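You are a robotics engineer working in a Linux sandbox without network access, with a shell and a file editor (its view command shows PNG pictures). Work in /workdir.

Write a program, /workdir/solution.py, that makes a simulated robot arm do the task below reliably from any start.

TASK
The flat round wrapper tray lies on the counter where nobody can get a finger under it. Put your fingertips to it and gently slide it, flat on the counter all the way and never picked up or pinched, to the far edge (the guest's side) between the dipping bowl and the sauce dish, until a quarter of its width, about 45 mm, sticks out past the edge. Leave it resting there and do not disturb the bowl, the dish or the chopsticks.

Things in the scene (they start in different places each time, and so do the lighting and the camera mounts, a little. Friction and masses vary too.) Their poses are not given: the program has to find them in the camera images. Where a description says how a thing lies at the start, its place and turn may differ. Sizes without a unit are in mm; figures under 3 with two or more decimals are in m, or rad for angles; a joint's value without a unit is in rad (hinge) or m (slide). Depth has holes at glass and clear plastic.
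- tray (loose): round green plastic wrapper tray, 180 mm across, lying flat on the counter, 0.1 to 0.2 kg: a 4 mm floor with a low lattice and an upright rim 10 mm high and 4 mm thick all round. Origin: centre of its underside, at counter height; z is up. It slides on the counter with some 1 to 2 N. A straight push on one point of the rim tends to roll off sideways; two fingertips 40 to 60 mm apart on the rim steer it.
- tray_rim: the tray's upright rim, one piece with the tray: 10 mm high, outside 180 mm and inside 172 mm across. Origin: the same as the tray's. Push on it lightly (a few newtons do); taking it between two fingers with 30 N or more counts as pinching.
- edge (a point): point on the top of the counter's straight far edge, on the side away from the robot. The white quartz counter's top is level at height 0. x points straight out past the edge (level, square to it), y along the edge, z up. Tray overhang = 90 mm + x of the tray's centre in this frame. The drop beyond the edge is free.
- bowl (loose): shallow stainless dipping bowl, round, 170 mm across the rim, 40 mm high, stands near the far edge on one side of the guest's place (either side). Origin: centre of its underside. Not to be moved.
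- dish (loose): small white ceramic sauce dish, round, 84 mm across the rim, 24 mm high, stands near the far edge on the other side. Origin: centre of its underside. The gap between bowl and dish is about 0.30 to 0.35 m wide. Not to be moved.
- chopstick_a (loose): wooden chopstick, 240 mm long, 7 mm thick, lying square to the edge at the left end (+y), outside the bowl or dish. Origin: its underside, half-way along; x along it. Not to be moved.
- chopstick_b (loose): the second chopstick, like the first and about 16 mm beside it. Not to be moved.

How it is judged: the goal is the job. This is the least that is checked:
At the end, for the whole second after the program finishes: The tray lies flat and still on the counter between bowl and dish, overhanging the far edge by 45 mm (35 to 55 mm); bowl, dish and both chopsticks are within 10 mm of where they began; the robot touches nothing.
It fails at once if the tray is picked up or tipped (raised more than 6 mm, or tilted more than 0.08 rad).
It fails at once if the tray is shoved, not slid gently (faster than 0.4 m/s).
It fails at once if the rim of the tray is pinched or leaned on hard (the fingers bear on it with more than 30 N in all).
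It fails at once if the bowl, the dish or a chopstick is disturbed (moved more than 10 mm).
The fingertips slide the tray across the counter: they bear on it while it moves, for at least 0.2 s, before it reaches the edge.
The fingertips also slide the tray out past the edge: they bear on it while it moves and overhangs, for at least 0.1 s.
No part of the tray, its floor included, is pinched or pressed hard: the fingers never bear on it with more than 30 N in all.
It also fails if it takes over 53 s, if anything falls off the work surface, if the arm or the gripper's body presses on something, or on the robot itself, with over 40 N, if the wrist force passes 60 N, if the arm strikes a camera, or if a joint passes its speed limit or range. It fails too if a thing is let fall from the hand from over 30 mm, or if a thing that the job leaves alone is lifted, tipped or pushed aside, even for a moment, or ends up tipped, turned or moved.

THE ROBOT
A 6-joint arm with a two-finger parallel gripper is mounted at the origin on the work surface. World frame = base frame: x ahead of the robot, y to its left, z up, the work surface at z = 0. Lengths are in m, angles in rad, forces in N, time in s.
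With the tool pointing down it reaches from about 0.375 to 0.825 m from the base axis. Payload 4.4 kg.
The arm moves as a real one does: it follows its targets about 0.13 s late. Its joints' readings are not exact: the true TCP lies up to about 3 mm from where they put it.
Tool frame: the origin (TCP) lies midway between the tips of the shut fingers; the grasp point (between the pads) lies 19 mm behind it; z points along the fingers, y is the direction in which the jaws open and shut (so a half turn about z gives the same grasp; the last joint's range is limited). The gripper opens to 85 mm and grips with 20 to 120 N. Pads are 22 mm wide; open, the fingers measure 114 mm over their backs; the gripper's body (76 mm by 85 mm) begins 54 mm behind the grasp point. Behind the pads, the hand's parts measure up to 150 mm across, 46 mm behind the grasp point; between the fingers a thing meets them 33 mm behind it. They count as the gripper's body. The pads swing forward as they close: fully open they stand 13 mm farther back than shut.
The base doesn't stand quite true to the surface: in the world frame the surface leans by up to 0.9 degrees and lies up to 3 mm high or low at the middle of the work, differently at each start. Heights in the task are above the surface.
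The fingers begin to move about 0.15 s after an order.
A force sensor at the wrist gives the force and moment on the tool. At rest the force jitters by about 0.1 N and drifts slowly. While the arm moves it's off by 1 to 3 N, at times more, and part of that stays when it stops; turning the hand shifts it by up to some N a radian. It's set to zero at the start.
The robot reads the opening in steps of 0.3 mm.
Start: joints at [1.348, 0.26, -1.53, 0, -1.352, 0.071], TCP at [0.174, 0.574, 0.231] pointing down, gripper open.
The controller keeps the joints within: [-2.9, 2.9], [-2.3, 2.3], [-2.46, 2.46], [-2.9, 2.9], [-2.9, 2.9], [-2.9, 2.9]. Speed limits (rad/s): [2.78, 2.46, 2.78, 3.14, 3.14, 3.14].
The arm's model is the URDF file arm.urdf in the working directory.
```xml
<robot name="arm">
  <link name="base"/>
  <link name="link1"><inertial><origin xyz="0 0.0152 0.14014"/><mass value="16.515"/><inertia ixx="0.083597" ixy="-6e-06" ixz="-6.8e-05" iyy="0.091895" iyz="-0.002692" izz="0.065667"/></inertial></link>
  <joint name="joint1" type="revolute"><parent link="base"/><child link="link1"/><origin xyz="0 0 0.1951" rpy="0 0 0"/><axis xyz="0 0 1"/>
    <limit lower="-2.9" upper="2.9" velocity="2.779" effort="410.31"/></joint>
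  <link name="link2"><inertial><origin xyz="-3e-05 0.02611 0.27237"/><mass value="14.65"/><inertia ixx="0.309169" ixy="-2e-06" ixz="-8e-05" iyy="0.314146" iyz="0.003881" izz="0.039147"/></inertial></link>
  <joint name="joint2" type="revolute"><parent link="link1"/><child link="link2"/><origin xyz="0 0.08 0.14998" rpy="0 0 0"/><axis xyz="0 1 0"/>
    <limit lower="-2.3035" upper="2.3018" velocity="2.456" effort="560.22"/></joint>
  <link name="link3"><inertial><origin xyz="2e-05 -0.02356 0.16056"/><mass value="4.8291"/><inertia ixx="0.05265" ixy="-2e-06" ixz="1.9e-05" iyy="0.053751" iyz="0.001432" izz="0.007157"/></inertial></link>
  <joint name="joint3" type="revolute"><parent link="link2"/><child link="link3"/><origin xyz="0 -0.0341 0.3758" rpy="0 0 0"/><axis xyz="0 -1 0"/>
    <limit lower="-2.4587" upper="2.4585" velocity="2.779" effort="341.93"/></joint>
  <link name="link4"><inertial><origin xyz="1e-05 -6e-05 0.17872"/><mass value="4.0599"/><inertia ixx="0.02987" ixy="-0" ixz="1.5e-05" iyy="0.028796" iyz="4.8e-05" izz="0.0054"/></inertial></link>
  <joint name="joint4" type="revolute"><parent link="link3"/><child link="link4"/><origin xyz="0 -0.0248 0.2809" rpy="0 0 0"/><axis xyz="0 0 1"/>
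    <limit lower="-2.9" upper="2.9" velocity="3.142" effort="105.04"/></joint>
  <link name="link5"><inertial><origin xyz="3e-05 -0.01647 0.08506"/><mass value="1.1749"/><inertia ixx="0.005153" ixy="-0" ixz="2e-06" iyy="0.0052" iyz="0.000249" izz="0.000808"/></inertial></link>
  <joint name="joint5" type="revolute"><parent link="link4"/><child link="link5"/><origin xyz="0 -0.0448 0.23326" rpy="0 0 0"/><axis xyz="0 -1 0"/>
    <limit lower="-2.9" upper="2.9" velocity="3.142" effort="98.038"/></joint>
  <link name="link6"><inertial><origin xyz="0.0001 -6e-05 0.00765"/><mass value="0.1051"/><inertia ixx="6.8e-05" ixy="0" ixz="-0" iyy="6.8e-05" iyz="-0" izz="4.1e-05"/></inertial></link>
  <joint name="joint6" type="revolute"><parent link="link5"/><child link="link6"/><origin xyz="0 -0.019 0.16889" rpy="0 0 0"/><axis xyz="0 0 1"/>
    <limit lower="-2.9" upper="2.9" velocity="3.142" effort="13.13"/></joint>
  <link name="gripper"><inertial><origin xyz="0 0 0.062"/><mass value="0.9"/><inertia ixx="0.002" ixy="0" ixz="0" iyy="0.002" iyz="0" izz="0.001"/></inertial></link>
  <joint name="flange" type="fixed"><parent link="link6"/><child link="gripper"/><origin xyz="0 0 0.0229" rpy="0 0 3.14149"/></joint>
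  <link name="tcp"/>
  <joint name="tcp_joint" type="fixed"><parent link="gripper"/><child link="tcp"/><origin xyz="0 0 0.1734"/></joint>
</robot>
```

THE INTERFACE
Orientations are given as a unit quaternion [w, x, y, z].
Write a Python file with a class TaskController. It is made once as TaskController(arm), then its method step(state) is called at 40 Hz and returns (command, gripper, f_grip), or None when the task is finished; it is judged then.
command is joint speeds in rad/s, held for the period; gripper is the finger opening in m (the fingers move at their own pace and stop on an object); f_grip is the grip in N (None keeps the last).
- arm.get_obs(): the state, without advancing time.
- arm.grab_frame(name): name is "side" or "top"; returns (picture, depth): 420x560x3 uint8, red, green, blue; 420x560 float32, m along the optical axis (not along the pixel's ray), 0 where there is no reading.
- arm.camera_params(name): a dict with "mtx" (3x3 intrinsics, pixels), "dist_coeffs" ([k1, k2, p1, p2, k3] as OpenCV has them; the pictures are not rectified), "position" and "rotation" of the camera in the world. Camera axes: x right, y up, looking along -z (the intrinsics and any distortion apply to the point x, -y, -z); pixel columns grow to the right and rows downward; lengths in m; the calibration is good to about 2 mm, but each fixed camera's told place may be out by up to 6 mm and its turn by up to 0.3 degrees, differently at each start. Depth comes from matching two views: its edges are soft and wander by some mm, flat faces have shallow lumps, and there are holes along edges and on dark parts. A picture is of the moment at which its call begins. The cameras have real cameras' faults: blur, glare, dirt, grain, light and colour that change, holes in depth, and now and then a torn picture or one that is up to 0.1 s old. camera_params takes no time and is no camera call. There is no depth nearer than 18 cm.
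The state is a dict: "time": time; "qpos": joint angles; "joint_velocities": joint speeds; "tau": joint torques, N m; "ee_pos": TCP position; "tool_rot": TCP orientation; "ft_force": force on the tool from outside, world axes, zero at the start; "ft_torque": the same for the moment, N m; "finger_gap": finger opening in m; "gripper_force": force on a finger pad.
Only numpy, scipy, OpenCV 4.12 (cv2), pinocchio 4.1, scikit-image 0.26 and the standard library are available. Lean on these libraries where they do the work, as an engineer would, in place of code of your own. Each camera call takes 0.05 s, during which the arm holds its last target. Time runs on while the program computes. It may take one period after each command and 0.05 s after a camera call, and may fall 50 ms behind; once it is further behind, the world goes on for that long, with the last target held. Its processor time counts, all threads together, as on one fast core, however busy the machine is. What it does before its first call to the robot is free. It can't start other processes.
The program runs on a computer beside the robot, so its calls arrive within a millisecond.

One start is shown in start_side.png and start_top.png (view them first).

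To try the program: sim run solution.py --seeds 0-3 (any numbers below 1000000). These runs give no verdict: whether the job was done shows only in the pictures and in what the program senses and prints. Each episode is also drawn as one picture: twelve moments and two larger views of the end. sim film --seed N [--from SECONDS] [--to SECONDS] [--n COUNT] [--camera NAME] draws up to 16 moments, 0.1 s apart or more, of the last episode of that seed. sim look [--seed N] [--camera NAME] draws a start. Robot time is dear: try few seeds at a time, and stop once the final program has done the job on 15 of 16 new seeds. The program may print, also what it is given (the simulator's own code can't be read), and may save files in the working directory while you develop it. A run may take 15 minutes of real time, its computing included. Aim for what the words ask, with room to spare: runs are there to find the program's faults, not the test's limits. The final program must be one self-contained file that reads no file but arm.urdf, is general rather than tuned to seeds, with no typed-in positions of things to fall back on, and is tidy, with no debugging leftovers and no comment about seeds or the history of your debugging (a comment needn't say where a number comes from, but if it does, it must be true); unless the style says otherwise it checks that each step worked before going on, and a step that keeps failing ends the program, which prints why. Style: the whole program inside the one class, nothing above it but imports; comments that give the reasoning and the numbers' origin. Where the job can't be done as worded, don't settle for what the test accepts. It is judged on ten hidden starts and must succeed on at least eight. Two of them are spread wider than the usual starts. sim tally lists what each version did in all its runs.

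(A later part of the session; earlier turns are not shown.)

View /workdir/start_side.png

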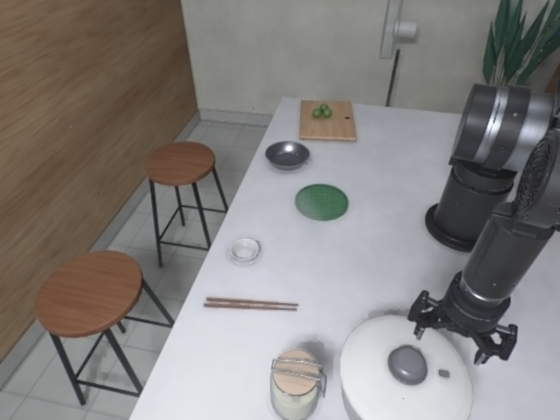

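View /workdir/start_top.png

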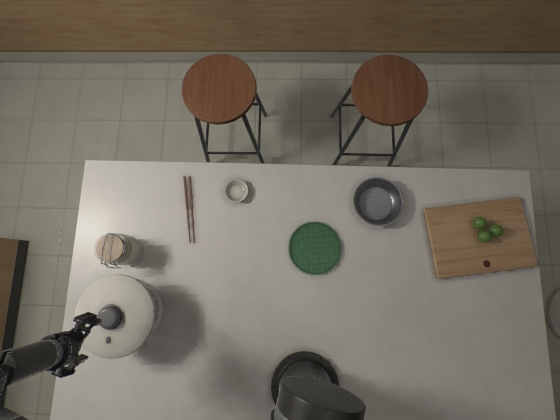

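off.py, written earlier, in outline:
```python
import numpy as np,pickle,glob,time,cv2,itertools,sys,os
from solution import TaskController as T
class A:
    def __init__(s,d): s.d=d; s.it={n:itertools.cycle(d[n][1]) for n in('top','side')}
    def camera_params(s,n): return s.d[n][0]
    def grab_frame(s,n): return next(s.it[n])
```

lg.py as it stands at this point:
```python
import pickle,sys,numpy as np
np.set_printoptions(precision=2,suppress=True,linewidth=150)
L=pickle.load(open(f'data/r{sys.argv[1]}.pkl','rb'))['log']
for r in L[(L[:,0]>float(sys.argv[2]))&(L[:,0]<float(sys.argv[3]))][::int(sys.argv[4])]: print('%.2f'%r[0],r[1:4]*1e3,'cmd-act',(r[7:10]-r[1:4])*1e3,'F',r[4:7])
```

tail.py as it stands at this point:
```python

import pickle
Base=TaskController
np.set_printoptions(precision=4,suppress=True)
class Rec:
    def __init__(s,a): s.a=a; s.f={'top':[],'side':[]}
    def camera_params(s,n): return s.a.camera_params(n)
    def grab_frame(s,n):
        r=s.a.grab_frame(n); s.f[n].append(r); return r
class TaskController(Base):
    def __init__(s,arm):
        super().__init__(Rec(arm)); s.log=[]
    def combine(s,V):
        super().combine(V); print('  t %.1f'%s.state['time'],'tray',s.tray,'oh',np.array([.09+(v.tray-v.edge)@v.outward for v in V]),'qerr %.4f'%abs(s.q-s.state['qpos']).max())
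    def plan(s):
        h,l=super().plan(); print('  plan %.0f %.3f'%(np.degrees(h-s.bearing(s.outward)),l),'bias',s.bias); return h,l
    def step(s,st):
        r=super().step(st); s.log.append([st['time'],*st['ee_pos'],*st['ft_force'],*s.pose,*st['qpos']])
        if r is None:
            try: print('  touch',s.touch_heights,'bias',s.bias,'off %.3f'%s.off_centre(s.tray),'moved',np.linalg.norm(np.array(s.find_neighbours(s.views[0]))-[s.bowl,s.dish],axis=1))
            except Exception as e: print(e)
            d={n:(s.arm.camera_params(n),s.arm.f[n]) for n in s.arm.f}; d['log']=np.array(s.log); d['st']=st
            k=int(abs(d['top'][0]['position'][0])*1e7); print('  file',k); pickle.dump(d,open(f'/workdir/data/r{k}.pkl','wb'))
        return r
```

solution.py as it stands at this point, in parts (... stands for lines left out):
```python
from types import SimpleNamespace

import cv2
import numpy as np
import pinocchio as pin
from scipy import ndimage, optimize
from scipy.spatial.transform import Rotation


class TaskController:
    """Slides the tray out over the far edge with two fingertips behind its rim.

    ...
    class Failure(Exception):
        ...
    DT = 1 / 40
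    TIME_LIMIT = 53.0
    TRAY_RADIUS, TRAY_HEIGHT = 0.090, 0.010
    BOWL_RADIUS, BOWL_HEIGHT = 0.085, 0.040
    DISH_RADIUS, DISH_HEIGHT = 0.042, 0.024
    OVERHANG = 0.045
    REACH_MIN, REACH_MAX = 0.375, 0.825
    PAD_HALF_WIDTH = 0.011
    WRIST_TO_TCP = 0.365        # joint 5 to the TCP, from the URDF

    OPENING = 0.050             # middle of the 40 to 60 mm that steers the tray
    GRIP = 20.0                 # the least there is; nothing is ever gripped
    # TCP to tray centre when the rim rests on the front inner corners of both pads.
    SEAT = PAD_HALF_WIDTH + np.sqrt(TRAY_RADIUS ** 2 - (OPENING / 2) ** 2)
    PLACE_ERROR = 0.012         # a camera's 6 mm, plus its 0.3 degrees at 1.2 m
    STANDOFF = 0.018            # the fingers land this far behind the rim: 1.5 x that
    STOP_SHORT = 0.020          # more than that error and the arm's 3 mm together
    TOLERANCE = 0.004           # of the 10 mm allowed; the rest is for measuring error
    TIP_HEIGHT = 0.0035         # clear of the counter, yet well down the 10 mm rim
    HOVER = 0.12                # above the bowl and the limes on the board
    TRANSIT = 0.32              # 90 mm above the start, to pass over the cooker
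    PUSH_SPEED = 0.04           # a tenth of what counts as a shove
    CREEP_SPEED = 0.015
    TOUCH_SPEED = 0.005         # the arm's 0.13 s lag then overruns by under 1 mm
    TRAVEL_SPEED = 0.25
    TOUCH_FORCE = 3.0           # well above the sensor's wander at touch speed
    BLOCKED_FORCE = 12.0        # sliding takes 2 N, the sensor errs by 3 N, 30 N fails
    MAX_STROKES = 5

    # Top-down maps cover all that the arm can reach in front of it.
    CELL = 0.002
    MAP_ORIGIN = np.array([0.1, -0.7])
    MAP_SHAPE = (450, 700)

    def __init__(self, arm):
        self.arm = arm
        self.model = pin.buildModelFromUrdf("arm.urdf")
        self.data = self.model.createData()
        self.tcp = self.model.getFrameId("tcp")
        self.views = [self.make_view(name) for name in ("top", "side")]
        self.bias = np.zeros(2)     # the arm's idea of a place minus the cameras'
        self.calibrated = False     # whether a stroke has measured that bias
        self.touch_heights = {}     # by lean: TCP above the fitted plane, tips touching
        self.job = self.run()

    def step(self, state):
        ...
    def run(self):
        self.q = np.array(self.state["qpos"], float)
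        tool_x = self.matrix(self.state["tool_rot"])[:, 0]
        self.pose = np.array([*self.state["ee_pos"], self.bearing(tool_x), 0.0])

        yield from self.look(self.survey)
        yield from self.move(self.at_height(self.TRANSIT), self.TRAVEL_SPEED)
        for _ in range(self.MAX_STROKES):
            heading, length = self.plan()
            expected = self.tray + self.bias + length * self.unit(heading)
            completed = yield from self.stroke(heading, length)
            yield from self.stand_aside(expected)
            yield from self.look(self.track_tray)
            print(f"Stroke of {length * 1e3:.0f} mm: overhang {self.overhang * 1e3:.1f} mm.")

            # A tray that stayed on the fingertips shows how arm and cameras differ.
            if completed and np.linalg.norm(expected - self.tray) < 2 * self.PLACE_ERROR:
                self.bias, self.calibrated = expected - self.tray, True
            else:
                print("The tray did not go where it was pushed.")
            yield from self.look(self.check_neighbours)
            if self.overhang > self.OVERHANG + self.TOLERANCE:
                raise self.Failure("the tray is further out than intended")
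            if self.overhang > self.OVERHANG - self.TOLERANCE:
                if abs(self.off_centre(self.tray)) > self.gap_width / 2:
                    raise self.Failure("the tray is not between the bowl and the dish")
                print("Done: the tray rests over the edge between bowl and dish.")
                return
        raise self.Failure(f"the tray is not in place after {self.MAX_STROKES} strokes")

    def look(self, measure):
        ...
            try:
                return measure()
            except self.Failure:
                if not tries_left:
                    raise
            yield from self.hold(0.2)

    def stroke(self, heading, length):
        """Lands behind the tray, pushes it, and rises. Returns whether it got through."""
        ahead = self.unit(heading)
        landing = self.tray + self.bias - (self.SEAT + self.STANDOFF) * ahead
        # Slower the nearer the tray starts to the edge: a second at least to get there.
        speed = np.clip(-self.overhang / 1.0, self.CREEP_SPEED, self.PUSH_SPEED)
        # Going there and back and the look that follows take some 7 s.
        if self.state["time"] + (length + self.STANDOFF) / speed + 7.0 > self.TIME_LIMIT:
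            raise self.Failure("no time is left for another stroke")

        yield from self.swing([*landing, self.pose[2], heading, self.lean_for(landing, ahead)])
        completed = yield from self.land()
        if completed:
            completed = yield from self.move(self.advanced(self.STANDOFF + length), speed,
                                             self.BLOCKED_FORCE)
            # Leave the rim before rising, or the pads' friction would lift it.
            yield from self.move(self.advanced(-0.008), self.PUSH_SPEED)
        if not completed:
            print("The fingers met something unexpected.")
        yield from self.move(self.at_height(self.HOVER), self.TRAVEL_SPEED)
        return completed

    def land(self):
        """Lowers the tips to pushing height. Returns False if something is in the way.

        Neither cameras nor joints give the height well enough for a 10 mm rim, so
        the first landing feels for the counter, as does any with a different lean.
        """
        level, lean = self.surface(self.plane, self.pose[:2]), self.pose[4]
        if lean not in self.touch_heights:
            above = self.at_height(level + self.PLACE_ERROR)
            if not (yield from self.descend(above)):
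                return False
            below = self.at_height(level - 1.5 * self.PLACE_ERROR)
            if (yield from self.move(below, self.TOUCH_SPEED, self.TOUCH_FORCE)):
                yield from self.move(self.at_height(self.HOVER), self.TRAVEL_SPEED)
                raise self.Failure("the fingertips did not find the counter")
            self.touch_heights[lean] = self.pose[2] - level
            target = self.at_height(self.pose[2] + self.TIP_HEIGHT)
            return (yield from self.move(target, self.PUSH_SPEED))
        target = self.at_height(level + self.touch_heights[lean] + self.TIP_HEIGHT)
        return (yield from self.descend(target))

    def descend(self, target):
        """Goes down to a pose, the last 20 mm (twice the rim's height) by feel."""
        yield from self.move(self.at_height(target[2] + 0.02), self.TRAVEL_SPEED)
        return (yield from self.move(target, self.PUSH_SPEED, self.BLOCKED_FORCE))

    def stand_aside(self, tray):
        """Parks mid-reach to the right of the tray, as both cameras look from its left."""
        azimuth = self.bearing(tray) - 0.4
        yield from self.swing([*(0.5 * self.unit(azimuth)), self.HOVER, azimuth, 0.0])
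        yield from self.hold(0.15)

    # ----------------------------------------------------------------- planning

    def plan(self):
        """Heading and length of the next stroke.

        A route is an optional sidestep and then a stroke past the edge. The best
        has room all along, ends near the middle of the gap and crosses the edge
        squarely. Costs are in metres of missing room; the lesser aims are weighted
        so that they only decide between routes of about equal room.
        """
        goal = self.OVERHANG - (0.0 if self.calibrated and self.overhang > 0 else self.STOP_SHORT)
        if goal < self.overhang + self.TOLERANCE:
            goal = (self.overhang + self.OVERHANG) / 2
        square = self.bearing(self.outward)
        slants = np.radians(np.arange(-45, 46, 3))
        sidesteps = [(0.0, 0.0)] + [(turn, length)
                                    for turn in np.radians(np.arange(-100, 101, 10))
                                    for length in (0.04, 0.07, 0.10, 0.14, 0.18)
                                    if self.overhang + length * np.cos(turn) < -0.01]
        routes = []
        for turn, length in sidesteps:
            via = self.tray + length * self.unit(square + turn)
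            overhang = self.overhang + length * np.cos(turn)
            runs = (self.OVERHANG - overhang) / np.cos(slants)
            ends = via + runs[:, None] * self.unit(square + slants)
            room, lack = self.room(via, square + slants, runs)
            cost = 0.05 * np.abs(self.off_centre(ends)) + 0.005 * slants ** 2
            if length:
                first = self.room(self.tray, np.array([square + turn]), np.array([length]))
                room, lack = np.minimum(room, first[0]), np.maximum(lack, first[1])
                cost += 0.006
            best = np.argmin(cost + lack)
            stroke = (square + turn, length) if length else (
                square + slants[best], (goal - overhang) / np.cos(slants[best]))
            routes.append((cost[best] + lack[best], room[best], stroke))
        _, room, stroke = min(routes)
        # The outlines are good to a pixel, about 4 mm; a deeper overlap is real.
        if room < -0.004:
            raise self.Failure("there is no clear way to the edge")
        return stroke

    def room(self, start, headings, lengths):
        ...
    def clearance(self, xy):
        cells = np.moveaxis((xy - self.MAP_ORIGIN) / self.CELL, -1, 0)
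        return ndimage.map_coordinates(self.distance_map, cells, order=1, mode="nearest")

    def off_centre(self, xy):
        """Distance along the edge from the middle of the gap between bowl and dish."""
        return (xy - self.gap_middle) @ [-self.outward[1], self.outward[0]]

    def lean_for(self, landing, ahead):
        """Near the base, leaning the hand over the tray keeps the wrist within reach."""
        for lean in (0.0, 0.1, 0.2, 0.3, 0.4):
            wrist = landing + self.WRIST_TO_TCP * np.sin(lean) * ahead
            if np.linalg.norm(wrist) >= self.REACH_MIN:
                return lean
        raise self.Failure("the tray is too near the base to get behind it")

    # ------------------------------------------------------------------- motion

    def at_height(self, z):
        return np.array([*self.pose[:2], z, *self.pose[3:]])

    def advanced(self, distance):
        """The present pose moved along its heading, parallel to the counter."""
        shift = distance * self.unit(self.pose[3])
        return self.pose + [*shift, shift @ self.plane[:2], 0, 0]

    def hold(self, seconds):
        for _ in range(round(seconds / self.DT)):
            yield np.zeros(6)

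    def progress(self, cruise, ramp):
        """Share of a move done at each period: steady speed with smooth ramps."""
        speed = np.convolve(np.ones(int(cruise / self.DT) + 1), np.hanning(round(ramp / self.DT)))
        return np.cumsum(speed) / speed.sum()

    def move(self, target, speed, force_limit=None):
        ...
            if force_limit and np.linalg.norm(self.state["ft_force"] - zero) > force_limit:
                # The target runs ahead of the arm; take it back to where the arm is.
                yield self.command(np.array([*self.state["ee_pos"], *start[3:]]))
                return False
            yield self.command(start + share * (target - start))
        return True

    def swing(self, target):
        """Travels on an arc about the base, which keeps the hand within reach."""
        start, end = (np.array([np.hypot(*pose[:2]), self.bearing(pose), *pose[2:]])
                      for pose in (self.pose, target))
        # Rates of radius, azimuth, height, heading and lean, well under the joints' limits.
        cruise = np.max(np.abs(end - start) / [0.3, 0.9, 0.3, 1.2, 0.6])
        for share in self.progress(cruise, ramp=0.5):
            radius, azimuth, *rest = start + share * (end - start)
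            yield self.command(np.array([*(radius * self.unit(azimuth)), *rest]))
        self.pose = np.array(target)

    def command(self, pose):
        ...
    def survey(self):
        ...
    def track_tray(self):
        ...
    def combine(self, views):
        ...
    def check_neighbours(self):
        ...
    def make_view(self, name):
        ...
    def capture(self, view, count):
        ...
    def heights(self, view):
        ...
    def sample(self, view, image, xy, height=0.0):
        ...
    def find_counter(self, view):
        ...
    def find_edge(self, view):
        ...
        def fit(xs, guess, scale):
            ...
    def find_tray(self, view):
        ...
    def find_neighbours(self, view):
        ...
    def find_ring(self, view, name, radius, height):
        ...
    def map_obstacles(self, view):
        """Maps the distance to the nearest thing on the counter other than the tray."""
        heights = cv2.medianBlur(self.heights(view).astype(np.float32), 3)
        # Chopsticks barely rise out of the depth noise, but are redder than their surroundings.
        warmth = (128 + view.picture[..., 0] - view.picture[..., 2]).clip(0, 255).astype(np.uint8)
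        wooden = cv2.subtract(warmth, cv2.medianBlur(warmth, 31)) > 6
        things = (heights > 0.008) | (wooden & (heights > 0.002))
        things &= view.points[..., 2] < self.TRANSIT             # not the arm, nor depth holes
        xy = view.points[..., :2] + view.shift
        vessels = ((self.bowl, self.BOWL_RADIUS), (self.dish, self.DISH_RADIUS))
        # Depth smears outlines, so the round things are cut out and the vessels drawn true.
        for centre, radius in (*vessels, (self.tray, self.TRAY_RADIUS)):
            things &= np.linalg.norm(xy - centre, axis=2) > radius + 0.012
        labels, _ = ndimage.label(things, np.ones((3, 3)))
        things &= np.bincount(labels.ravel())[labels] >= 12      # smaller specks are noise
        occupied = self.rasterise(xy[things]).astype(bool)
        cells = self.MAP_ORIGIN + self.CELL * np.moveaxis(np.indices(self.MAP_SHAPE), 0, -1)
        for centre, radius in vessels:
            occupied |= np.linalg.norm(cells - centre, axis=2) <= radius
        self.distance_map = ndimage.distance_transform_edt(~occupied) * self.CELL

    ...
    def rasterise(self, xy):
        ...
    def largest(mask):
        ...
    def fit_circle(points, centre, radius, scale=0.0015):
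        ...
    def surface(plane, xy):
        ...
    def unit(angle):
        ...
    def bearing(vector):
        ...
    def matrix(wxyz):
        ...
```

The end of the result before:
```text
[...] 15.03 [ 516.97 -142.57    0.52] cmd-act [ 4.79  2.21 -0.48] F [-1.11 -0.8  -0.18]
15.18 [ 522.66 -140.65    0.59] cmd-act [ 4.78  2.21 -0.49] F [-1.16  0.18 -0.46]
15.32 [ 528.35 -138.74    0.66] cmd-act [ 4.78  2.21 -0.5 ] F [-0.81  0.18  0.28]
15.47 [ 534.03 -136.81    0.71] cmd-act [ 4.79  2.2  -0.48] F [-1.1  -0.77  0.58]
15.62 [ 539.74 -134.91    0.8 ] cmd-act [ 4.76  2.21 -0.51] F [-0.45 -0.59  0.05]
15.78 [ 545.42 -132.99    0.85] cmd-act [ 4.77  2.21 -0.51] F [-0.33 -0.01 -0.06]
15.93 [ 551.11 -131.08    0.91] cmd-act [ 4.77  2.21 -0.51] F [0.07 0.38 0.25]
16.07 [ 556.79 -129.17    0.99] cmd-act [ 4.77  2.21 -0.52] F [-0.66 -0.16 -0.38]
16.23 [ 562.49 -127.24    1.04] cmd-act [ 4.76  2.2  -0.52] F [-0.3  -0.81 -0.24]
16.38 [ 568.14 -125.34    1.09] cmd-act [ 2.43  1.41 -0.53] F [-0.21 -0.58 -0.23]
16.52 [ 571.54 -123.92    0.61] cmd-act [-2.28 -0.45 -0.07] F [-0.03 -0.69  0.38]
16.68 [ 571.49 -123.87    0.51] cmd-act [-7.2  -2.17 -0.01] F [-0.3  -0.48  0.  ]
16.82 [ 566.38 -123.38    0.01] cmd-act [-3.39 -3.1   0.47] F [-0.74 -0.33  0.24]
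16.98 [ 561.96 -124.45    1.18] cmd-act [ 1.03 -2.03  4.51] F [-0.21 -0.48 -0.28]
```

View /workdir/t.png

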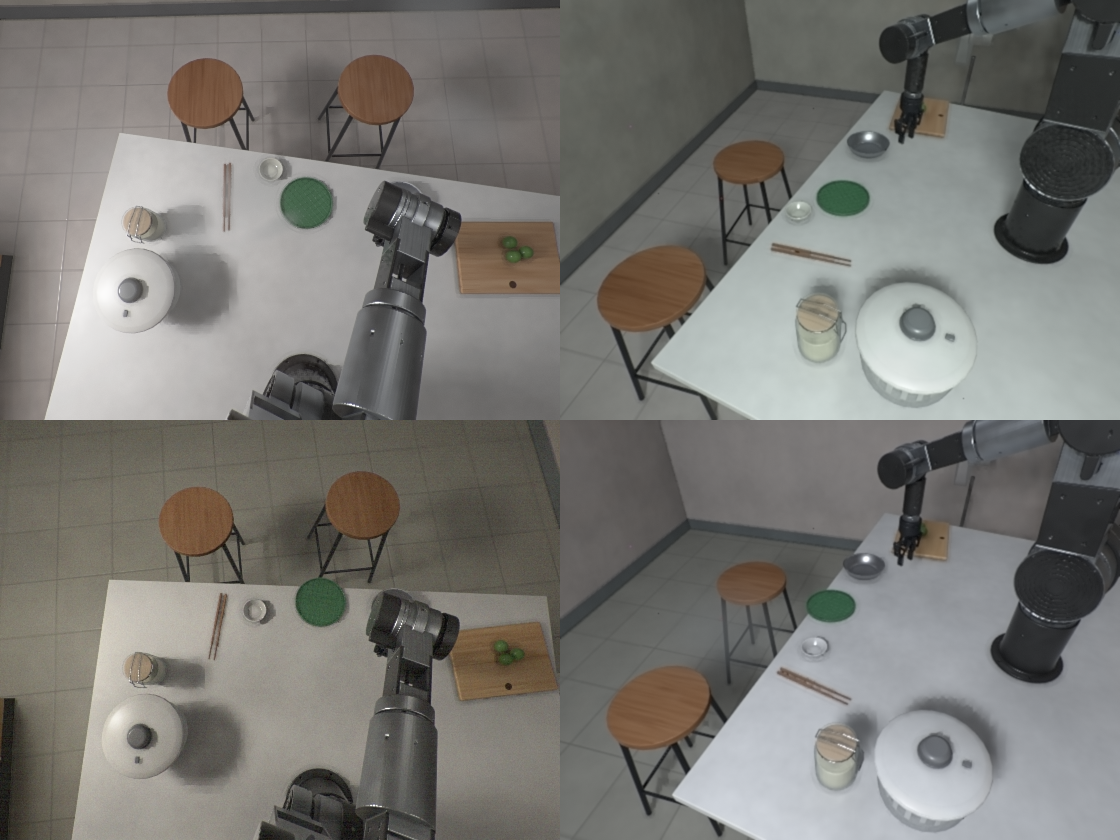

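```bash
cd /workdir; cat > j.py <<'E'
from off import *
d=pickle.load(open(f'data/r{sys.argv[1]}.pkl','rb')); L=d['log']; c=T(A(d)); c.q=L[0,12:18].copy(); Q=[]
for r in L: c.command(r[7:12]); Q.append(c.q)
Q=np.array(Q); q=L[:,12:18]; t=L[:,0]
im=np.full((1200,1800,3),255,np.uint8)
for j in range(6):
    v=np.gradient(q[:,j])*40; m=abs(v)>.1
    e=np.r_[0,Q[:-1,j]-q[1:,j]]
    if m.sum()>5: print(j,np.linalg.lstsq(np.c_[v,np.sign(v)][m],e[m],rcond=None)[0])
    k=np.arange(len(t)); ref=np.interp(k-1-.13*40,k,Q[:,j]); e=ref-q[:,j]
    y0=100+200*j; cv2.line(im,(0,y0),(1800,y0),(200,200,200))
    for s,col in((e*1e4,(0,0,255)),(np.clip(v*800,-95,95),(255,0,0)),(np.clip(np.gradient(ref)*40*800,-95,95),(0,160,0))):
        cv2.polylines(im,[np.c_[t*90,y0-s].astype(np.int32)],0,col)
for s in range(20): cv2.putText(im,str(s),(s*90,12),0,.4,(0,0,0))
cv2.imwrite('t.png',im)
E
python3 j.py 3441299
```

View /workdir/t.png

```text
0 [ 0.1218 -0.0011]
1 [0.1147 0.0028]
2 [0.1245 0.0017]
4 [ 0.1312 -0.0023]
5 [0.1191 0.0003]
```

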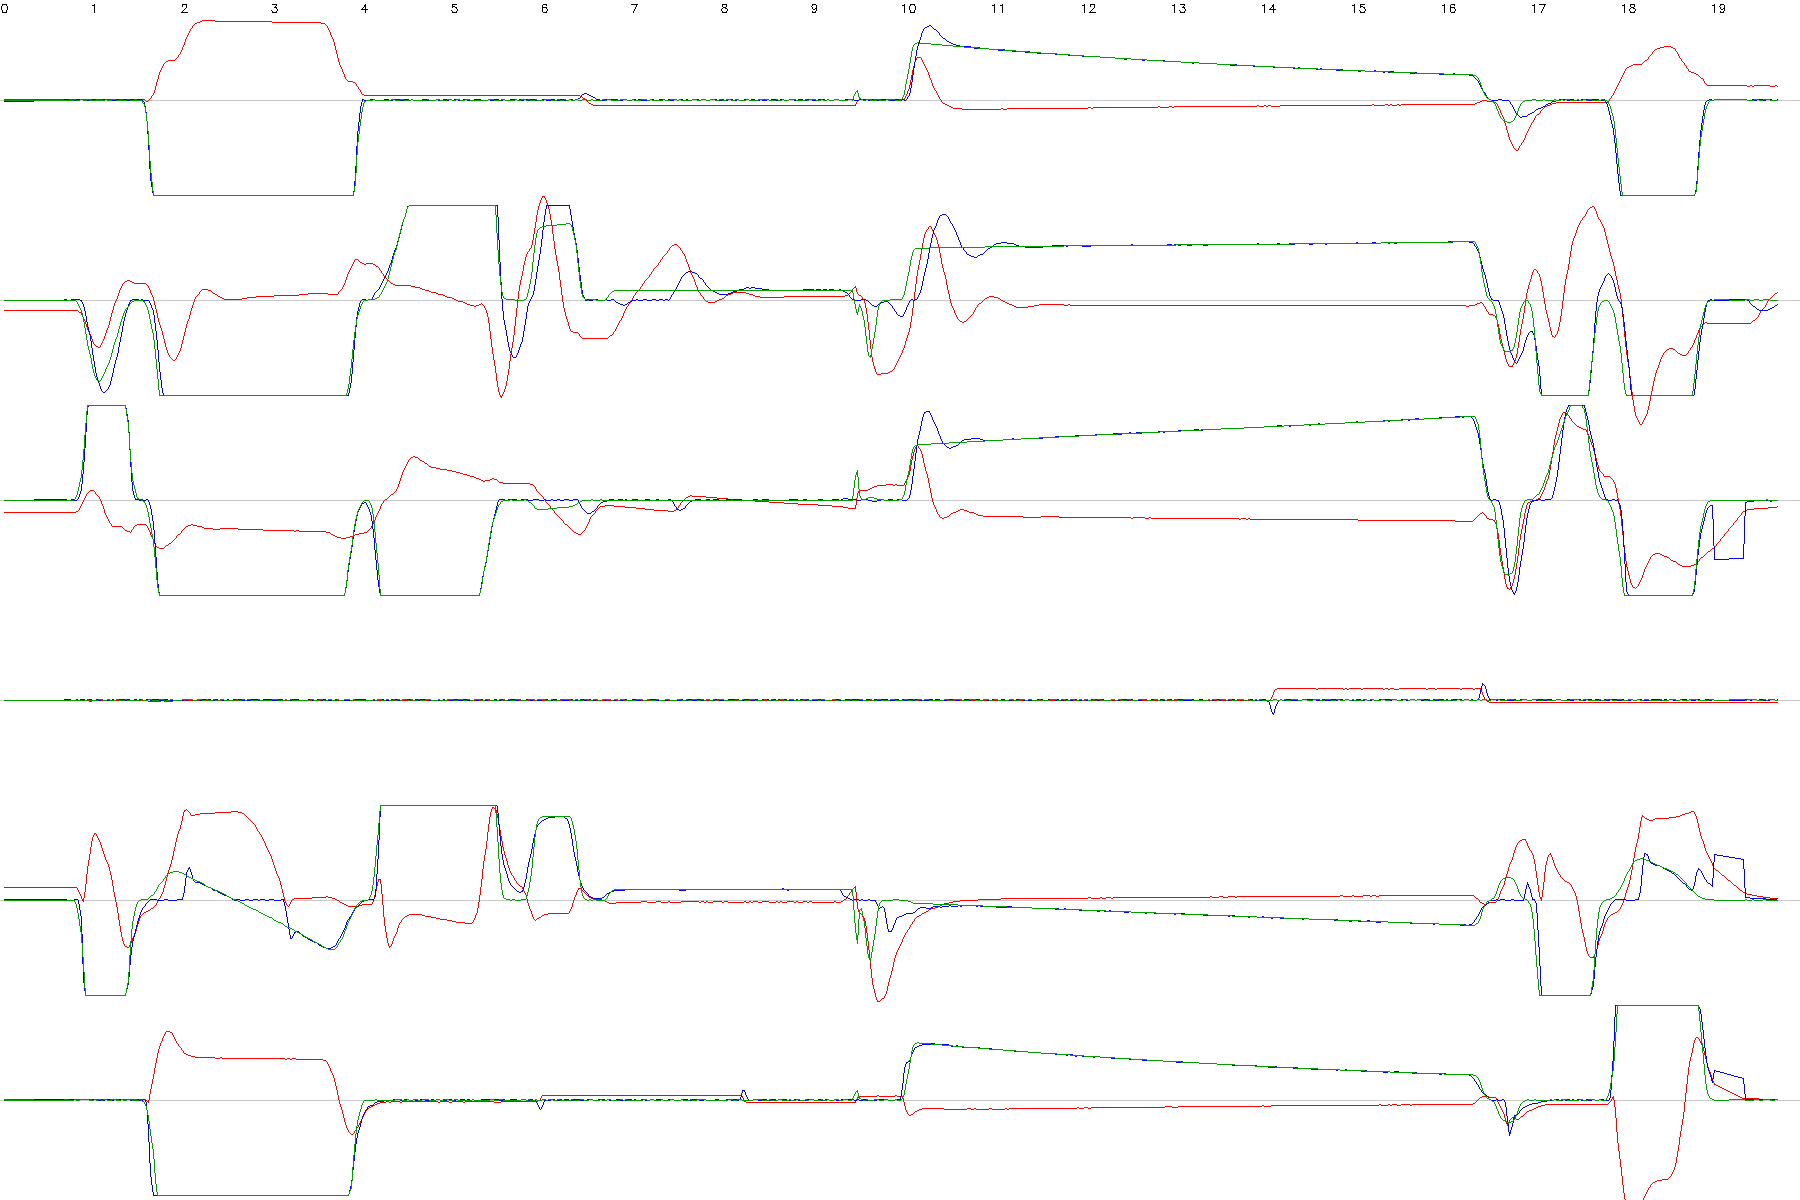

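```bash
cd /workdir; python3 - <<'E'
s=open('solution.py').read()
def R(a,b):
    global s
    assert s.count(a)==1,a
    s=s.replace(a,b)
def B(a,b,new):
    global s
    i=s.index(a); j=s.index(b,i); s=s[:i]+new+s[j:]
B("    STANDOFF =","    STOP_SHORT","""    GLIDE = np.array([0.015, 0.010])    # run and drop of the approach to pushing height
    STANDOFF = GLIDE[0] + PLACE_ERROR   # so that the glide is over before the rim is met
""")
B("    TIP_HEIGHT =","    HOVER","    TIP_HEIGHT = 0.0045         # about as far from the counter as from the rim's top\n")
B("    PUSH_SPEED =","    BLOCKED_FORCE","""    TRAVEL_SPEED = 0.25
    PUSH_SPEED = 0.05           # an eighth of what counts as a shove
    CREEP_SPEED = 0.02          # for meeting, placing and leaving the tray
    TOUCH_SPEED = 0.003         # contact with the counter measures some 100 N per mm
    TOUCH_FORCE = 2.0           # well above the sensor's wander at touch speed
""")
R("""        self.touch_heights = {}     # by lean: TCP above the fitted plane, tips touching
""","""        self.lean = 0.0
        self.touch_height = None    # TCP above the fitted plane when the tips touch
""")
R("self.move(self.at_height(self.TRANSIT), self.TRAVEL_SPEED)","self.rise(self.TRANSIT)")
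R("self.stand_aside(expected)","self.stand_aside()")
B("    def stroke(","    # ----------------------------------------------------------------- planning",'''    def stroke(self, heading, length):
        """Comes down behind the tray, pushes it and rises. Returns whether it got through."""
        # Apart from the push itself, a stroke and the look after it take up to 14 s,
        # 4 s of that to feel for the counter.
        ahead = self.unit(heading)
        landing = self.tray + self.bias - (self.SEAT + self.STANDOFF) * ahead
        self.choose_lean(landing, ahead)
        needed = length / self.PUSH_SPEED + (14.0 if self.touch_height is None else 10.0)
        if self.state["time"] + needed > self.TIME_LIMIT:
            raise self.Failure("no time is left for another stroke")

        yield from self.swing([*landing, self.pose[2], heading, self.lean])
        completed = (yield from self.land()) and (yield from self.push(length))
        if not completed:
            print("The fingers met something unexpected.")
        yield from self.rise(self.HOVER)
        return completed

    def land(self):
        """Goes to the top of the glide. Returns False if something is in the way.

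        Neither cameras nor joints give the height well enough for a 10 mm rim, so
        the first landing feels for the counter.
        """
        level = self.surface(self.plane, self.pose[:2])
        clear = self.TIP_HEIGHT + self.GLIDE[1]
        if self.touch_height is not None:
            top = level + self.touch_height + clear
            return (yield from self.descend(top, top, self.CREEP_SPEED))

        doubt = 0.009                               # a camera's 6 mm and the arm's 3 mm
        if (yield from self.descend(level + doubt, level - 1.5 * doubt, self.TOUCH_SPEED)):
            yield from self.rise(self.HOVER)
            raise self.Failure("the fingertips did not find the counter")
        touched = self.state["ee_pos"][2]
        if touched > level + 1.5 * doubt:
            return False
        self.touch_height = touched - level
        yield from self.rise(touched + clear)
        return True

    def push(self, length):
        """Glides down behind the rim, slides the tray and backs off.

        A joint that stops or reverses sticks, putting the tips some 3 mm off for
        half a second. The glide lets that pass while they are still high, and the
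        rest follows without a stop.
        """
        # Creep until the rim must have been met, and again for the last 8 mm.
        last = 0.008
        first = min(2 * self.PLACE_ERROR, self.PLACE_ERROR + length - last)
        middle = self.PLACE_ERROR + length - last - first
        yield from self.hold(0.3)
        completed = yield from self.move([(self.GLIDE[0], -self.GLIDE[1], self.CREEP_SPEED),
                                          (first, 0.0, self.CREEP_SPEED),
                                          (middle, 0.0, self.PUSH_SPEED),
                                          (last, 0.0, self.CREEP_SPEED)], self.BLOCKED_FORCE)
        # Leave the rim before rising, or the pads' friction would lift it. If blocked,
        # the tips may be on the counter, so leave more steeply.
        yield from self.move([(-0.012, 0.002 if completed else 0.012, self.CREEP_SPEED)])
        return completed

    def stand_aside(self):
        """Parks drawn in and to the right of both vessels; the cameras look from the left."""
        azimuth = min(self.bearing(self.bowl), self.bearing(self.dish)) - 0.4
        place = (self.REACH_MIN + 0.025) * self.unit(azimuth)
        yield from self.swing([*place, self.HOVER, self.pose[3], 0.0])
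        yield from self.hold(0.15)

''')
R('''        # Apart from the push itself, a stroke and the look after it take up to 14 s,
        # 4 s of that to feel for the counter.
''','')
R('''        needed = length''','''        # Besides the push, a stroke and its look take 10 s, and feeling for the counter 4 s.
        needed = length''')
B("    def lean_for(","        raise self.Failure(\"the tray is too near",'''    def choose_lean(self, landing, ahead):
        """Near the base, leaning the hand over the tray keeps the wrist within reach.

        A lean is kept once taken, since changing it changes the tips' height.
        """
        for lean in np.arange(self.lean, 0.45, 0.1):
            wrist = landing + self.WRIST_TO_TCP * np.sin(lean) * ahead
            if np.linalg.norm(wrist) >= self.REACH_MIN:
                if lean != self.lean:
                    self.lean, self.touch_height = lean, None
                return
''')
B("    def at_height(","    def hold(","")
B("    def progress(","    def swing(",'''    def blend(self, legs, ramp):
        """Offsets from the start, period by period, along (shift, duration) legs.

        Smoothing the speeds over the ramp time rounds the ends and the corners.
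        """
        steps = []
        for shift, duration in legs:
            count = int(np.ceil(duration / self.DT))
            steps += [shift / count for _ in range(count)]
        window = np.hanning(round(ramp / self.DT))[:, None]
        return np.cumsum(signal.convolve2d(steps, window / window.sum()), axis=0)

    def move(self, legs, force_limit=np.inf):
        """Follows (forward, up, speed) legs, forward being parallel to the counter.

        Stops and returns False if the force changes by more than the limit.
        """
        ahead = self.unit(self.pose[3])
        forward, up = np.array([*ahead, ahead @ self.plane[:2], 0, 0]), np.eye(5)[2]
        start, zero = self.pose, np.array(self.state["ft_force"])
        for offset in self.blend([(run * forward + climb * up, np.hypot(run, climb) / speed)
                                  for run, climb, speed in legs], ramp=0.3):
            if np.linalg.norm(self.state["ft_force"] - zero) > force_limit:
                # The target runs ahead of the arm; take it back to where the arm is.
                yield self.command(np.array([*self.state["ee_pos"], *start[3:]]))
                return False
            yield self.command(start + offset)
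        return True

    def rise(self, z):
        yield from self.move([(0.0, z - self.pose[2], self.TRAVEL_SPEED)])

    def descend(self, slow_at, stop_at, slow_speed):
        """Goes down, easing to a slow speed so gradually that no joint stops and sticks.

        Returns False if the tips meet something before the stopping height.
        """
        up, speed, forces = np.eye(5)[2], 0.0, []
        while self.pose[2] > stop_at + 1e-6:
            # The sensor's offset wanders, more at speed: compare with the last half second.
            forces.append(self.state["ft_force"][2])
            limit = np.interp(speed, [self.TOUCH_SPEED, 0.1], [self.TOUCH_FORCE, self.BLOCKED_FORCE])
            if forces[-1] - np.median(forces[-20:]) > limit:
                yield self.command(self.pose + 0.003 * up)      # unload at once
                return False
            # Gather speed at 0.8 m/s^2; shed it with a time constant of 0.35 s.
            eased = slow_speed + max(self.pose[2] - slow_at, 0.0) / 0.35
            speed = min(speed + 0.8 * self.DT, self.TRAVEL_SPEED, eased)
            yield self.command(self.pose - min(speed * self.DT, self.pose[2] - stop_at) * up)
        return True

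''')
R("""        for share in self.progress(cruise, ramp=0.5):
            radius, azimuth, *rest = start + share * (end - start)
""","""        for offset in self.blend([(end - start, cruise)], ramp=0.5):
            radius, azimuth, *rest = start + offset
""")
R("        self.pose = np.array(target)\n","")
R("[0.3, 0.9, 0.3, 1.2, 0.6]","[0.3, 1.1, 0.3, 1.6, 0.6]")
R("import ndimage, optimize","import ndimage, optimize, signal")
R("""        occupied = self.rasterise(xy[things]).astype(bool)
""","""        # Things taller than the bowl would meet the hand where it is 20 mm wider each side.
        tall = self.rasterise(xy[things & (heights > self.BOWL_HEIGHT)])
        tall = cv2.dilate(tall, cv2.getStructuringElement(cv2.MORPH_ELLIPSE, (21, 21)))
        occupied = (self.rasterise(xy[things]) | tall).astype(bool)
""")
open('solution.py','w').write(s)
E
sed -i "s/s.touch_heights/s.touch_height,'lean',s.lean/" tail.py; cat solution.py tail.py > dbg.py && sim run dbg.py --seeds 0-1
```

```text
seed 0: ran (27.22 s, 0.42 s of it while the program computed)
  peaks (forces smoothed over 0.04 s; joint_speed as a share of its limit): {'wrist_N': 11.15, 'joint_speed': 0.39}
  printed:
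      t 0.1 tray [ 0.6009 -0.0295] oh [-0.0692 -0.0691] qerr 0.0000
      plan -30 0.109 bias [0. 0.]
      t 16.9 tray [ 0.6863 -0.0976] oh [0.0274 0.0265] qerr 0.0039
    Stroke of 109 mm: overhang 26.9 mm.
      plan -6 0.018 bias [-0.0023 -0.0019]
      t 25.6 tray [ 0.7025 -0.1028] oh [0.0443 0.0433] qerr 0.0036
    Stroke of 18 mm: overhang 43.8 mm.
    Done: the tray rests over the edge between bowl and dish.
      touch 0.0015013673214392966 lean 0.0 bias [-0.001  -0.0017] off 0.014 moved [0.0003 0.0002]
      file 3536209
seed 1: ran (40.77 s, 0.34 s of it while the program computed)
  peaks (forces smoothed over 0.04 s; joint_speed as a share of its limit): {'wrist_N': 9.46, 'joint_speed': 0.4}
  printed:
      t 0.1 tray [0.4427 0.272 ] oh [-0.1823 -0.1829] qerr 0.0000
      plan -90 0.100 bias [0. 0.]
      t 17.8 tray [0.4566 0.1778] oh [-0.1839 -0.1841] qerr 0.0052
    Stroke of 100 mm: overhang -184.0 mm.
      plan -9 0.212 bias [ 0.0022 -0.0045]
      t 30.4 tray [0.6672 0.1787] oh [0.0245 0.0236] qerr 0.0035
    Stroke of 212 mm: overhang 24.0 mm.
      plan -6 0.021 bias [ 0.0032 -0.0046]
      t 39.1 tray [0.6887 0.179 ] oh [0.0461 0.0446] qerr 0.0031
    Stroke of 21 mm: overhang 45.3 mm.
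    Done: the tray rests over the edge between bowl and dish.
      touch -0.0002780998284408146 lean 0.0 bias [ 0.0027 -0.0037] off 0.004 moved [0.0003 0.0001]
      file 3504414
seed 0 drawn, picture: /workdir/pics/film_11_0.png
seed 1 drawn, picture: /workdir/pics/film_11_1.png
2 run
```

View /workdir/pics/film_11_1.png

```bash
cd /workdir; cat > z.py <<'E'
from off import *
rows=[]
for k in sys.argv[1:]:
    d=pickle.load(open(f'data/r{k}.pkl','rb')); L=d['log']; c=T(A(d)); c.survey(); t=L[:,0]
    h=L[:,3]-c.surface(c.plane,L[:,1:3]); i=L[:,6].argmax(); h-=h[i]
    im=np.full((220,1800,3),255,np.uint8)
    for y in(200,120): cv2.line(im,(0,y),(1800,y),(190,190,190))
    for s,col in((np.clip(h*8000,-20,200),(255,0,0)),(np.linalg.norm(L[:,4:7],axis=1)*8,(0,0,255))): cv2.polylines(im,[np.c_[t*40,200-s].astype(np.int32)],0,col)
    cv2.putText(im,k,(0,15),0,.5,(0,0,0)); rows.append(im)
cv2.imwrite('t.png',np.vstack(rows))
E
python3 z.py 3536209 3504414
```

View /workdir/t.png

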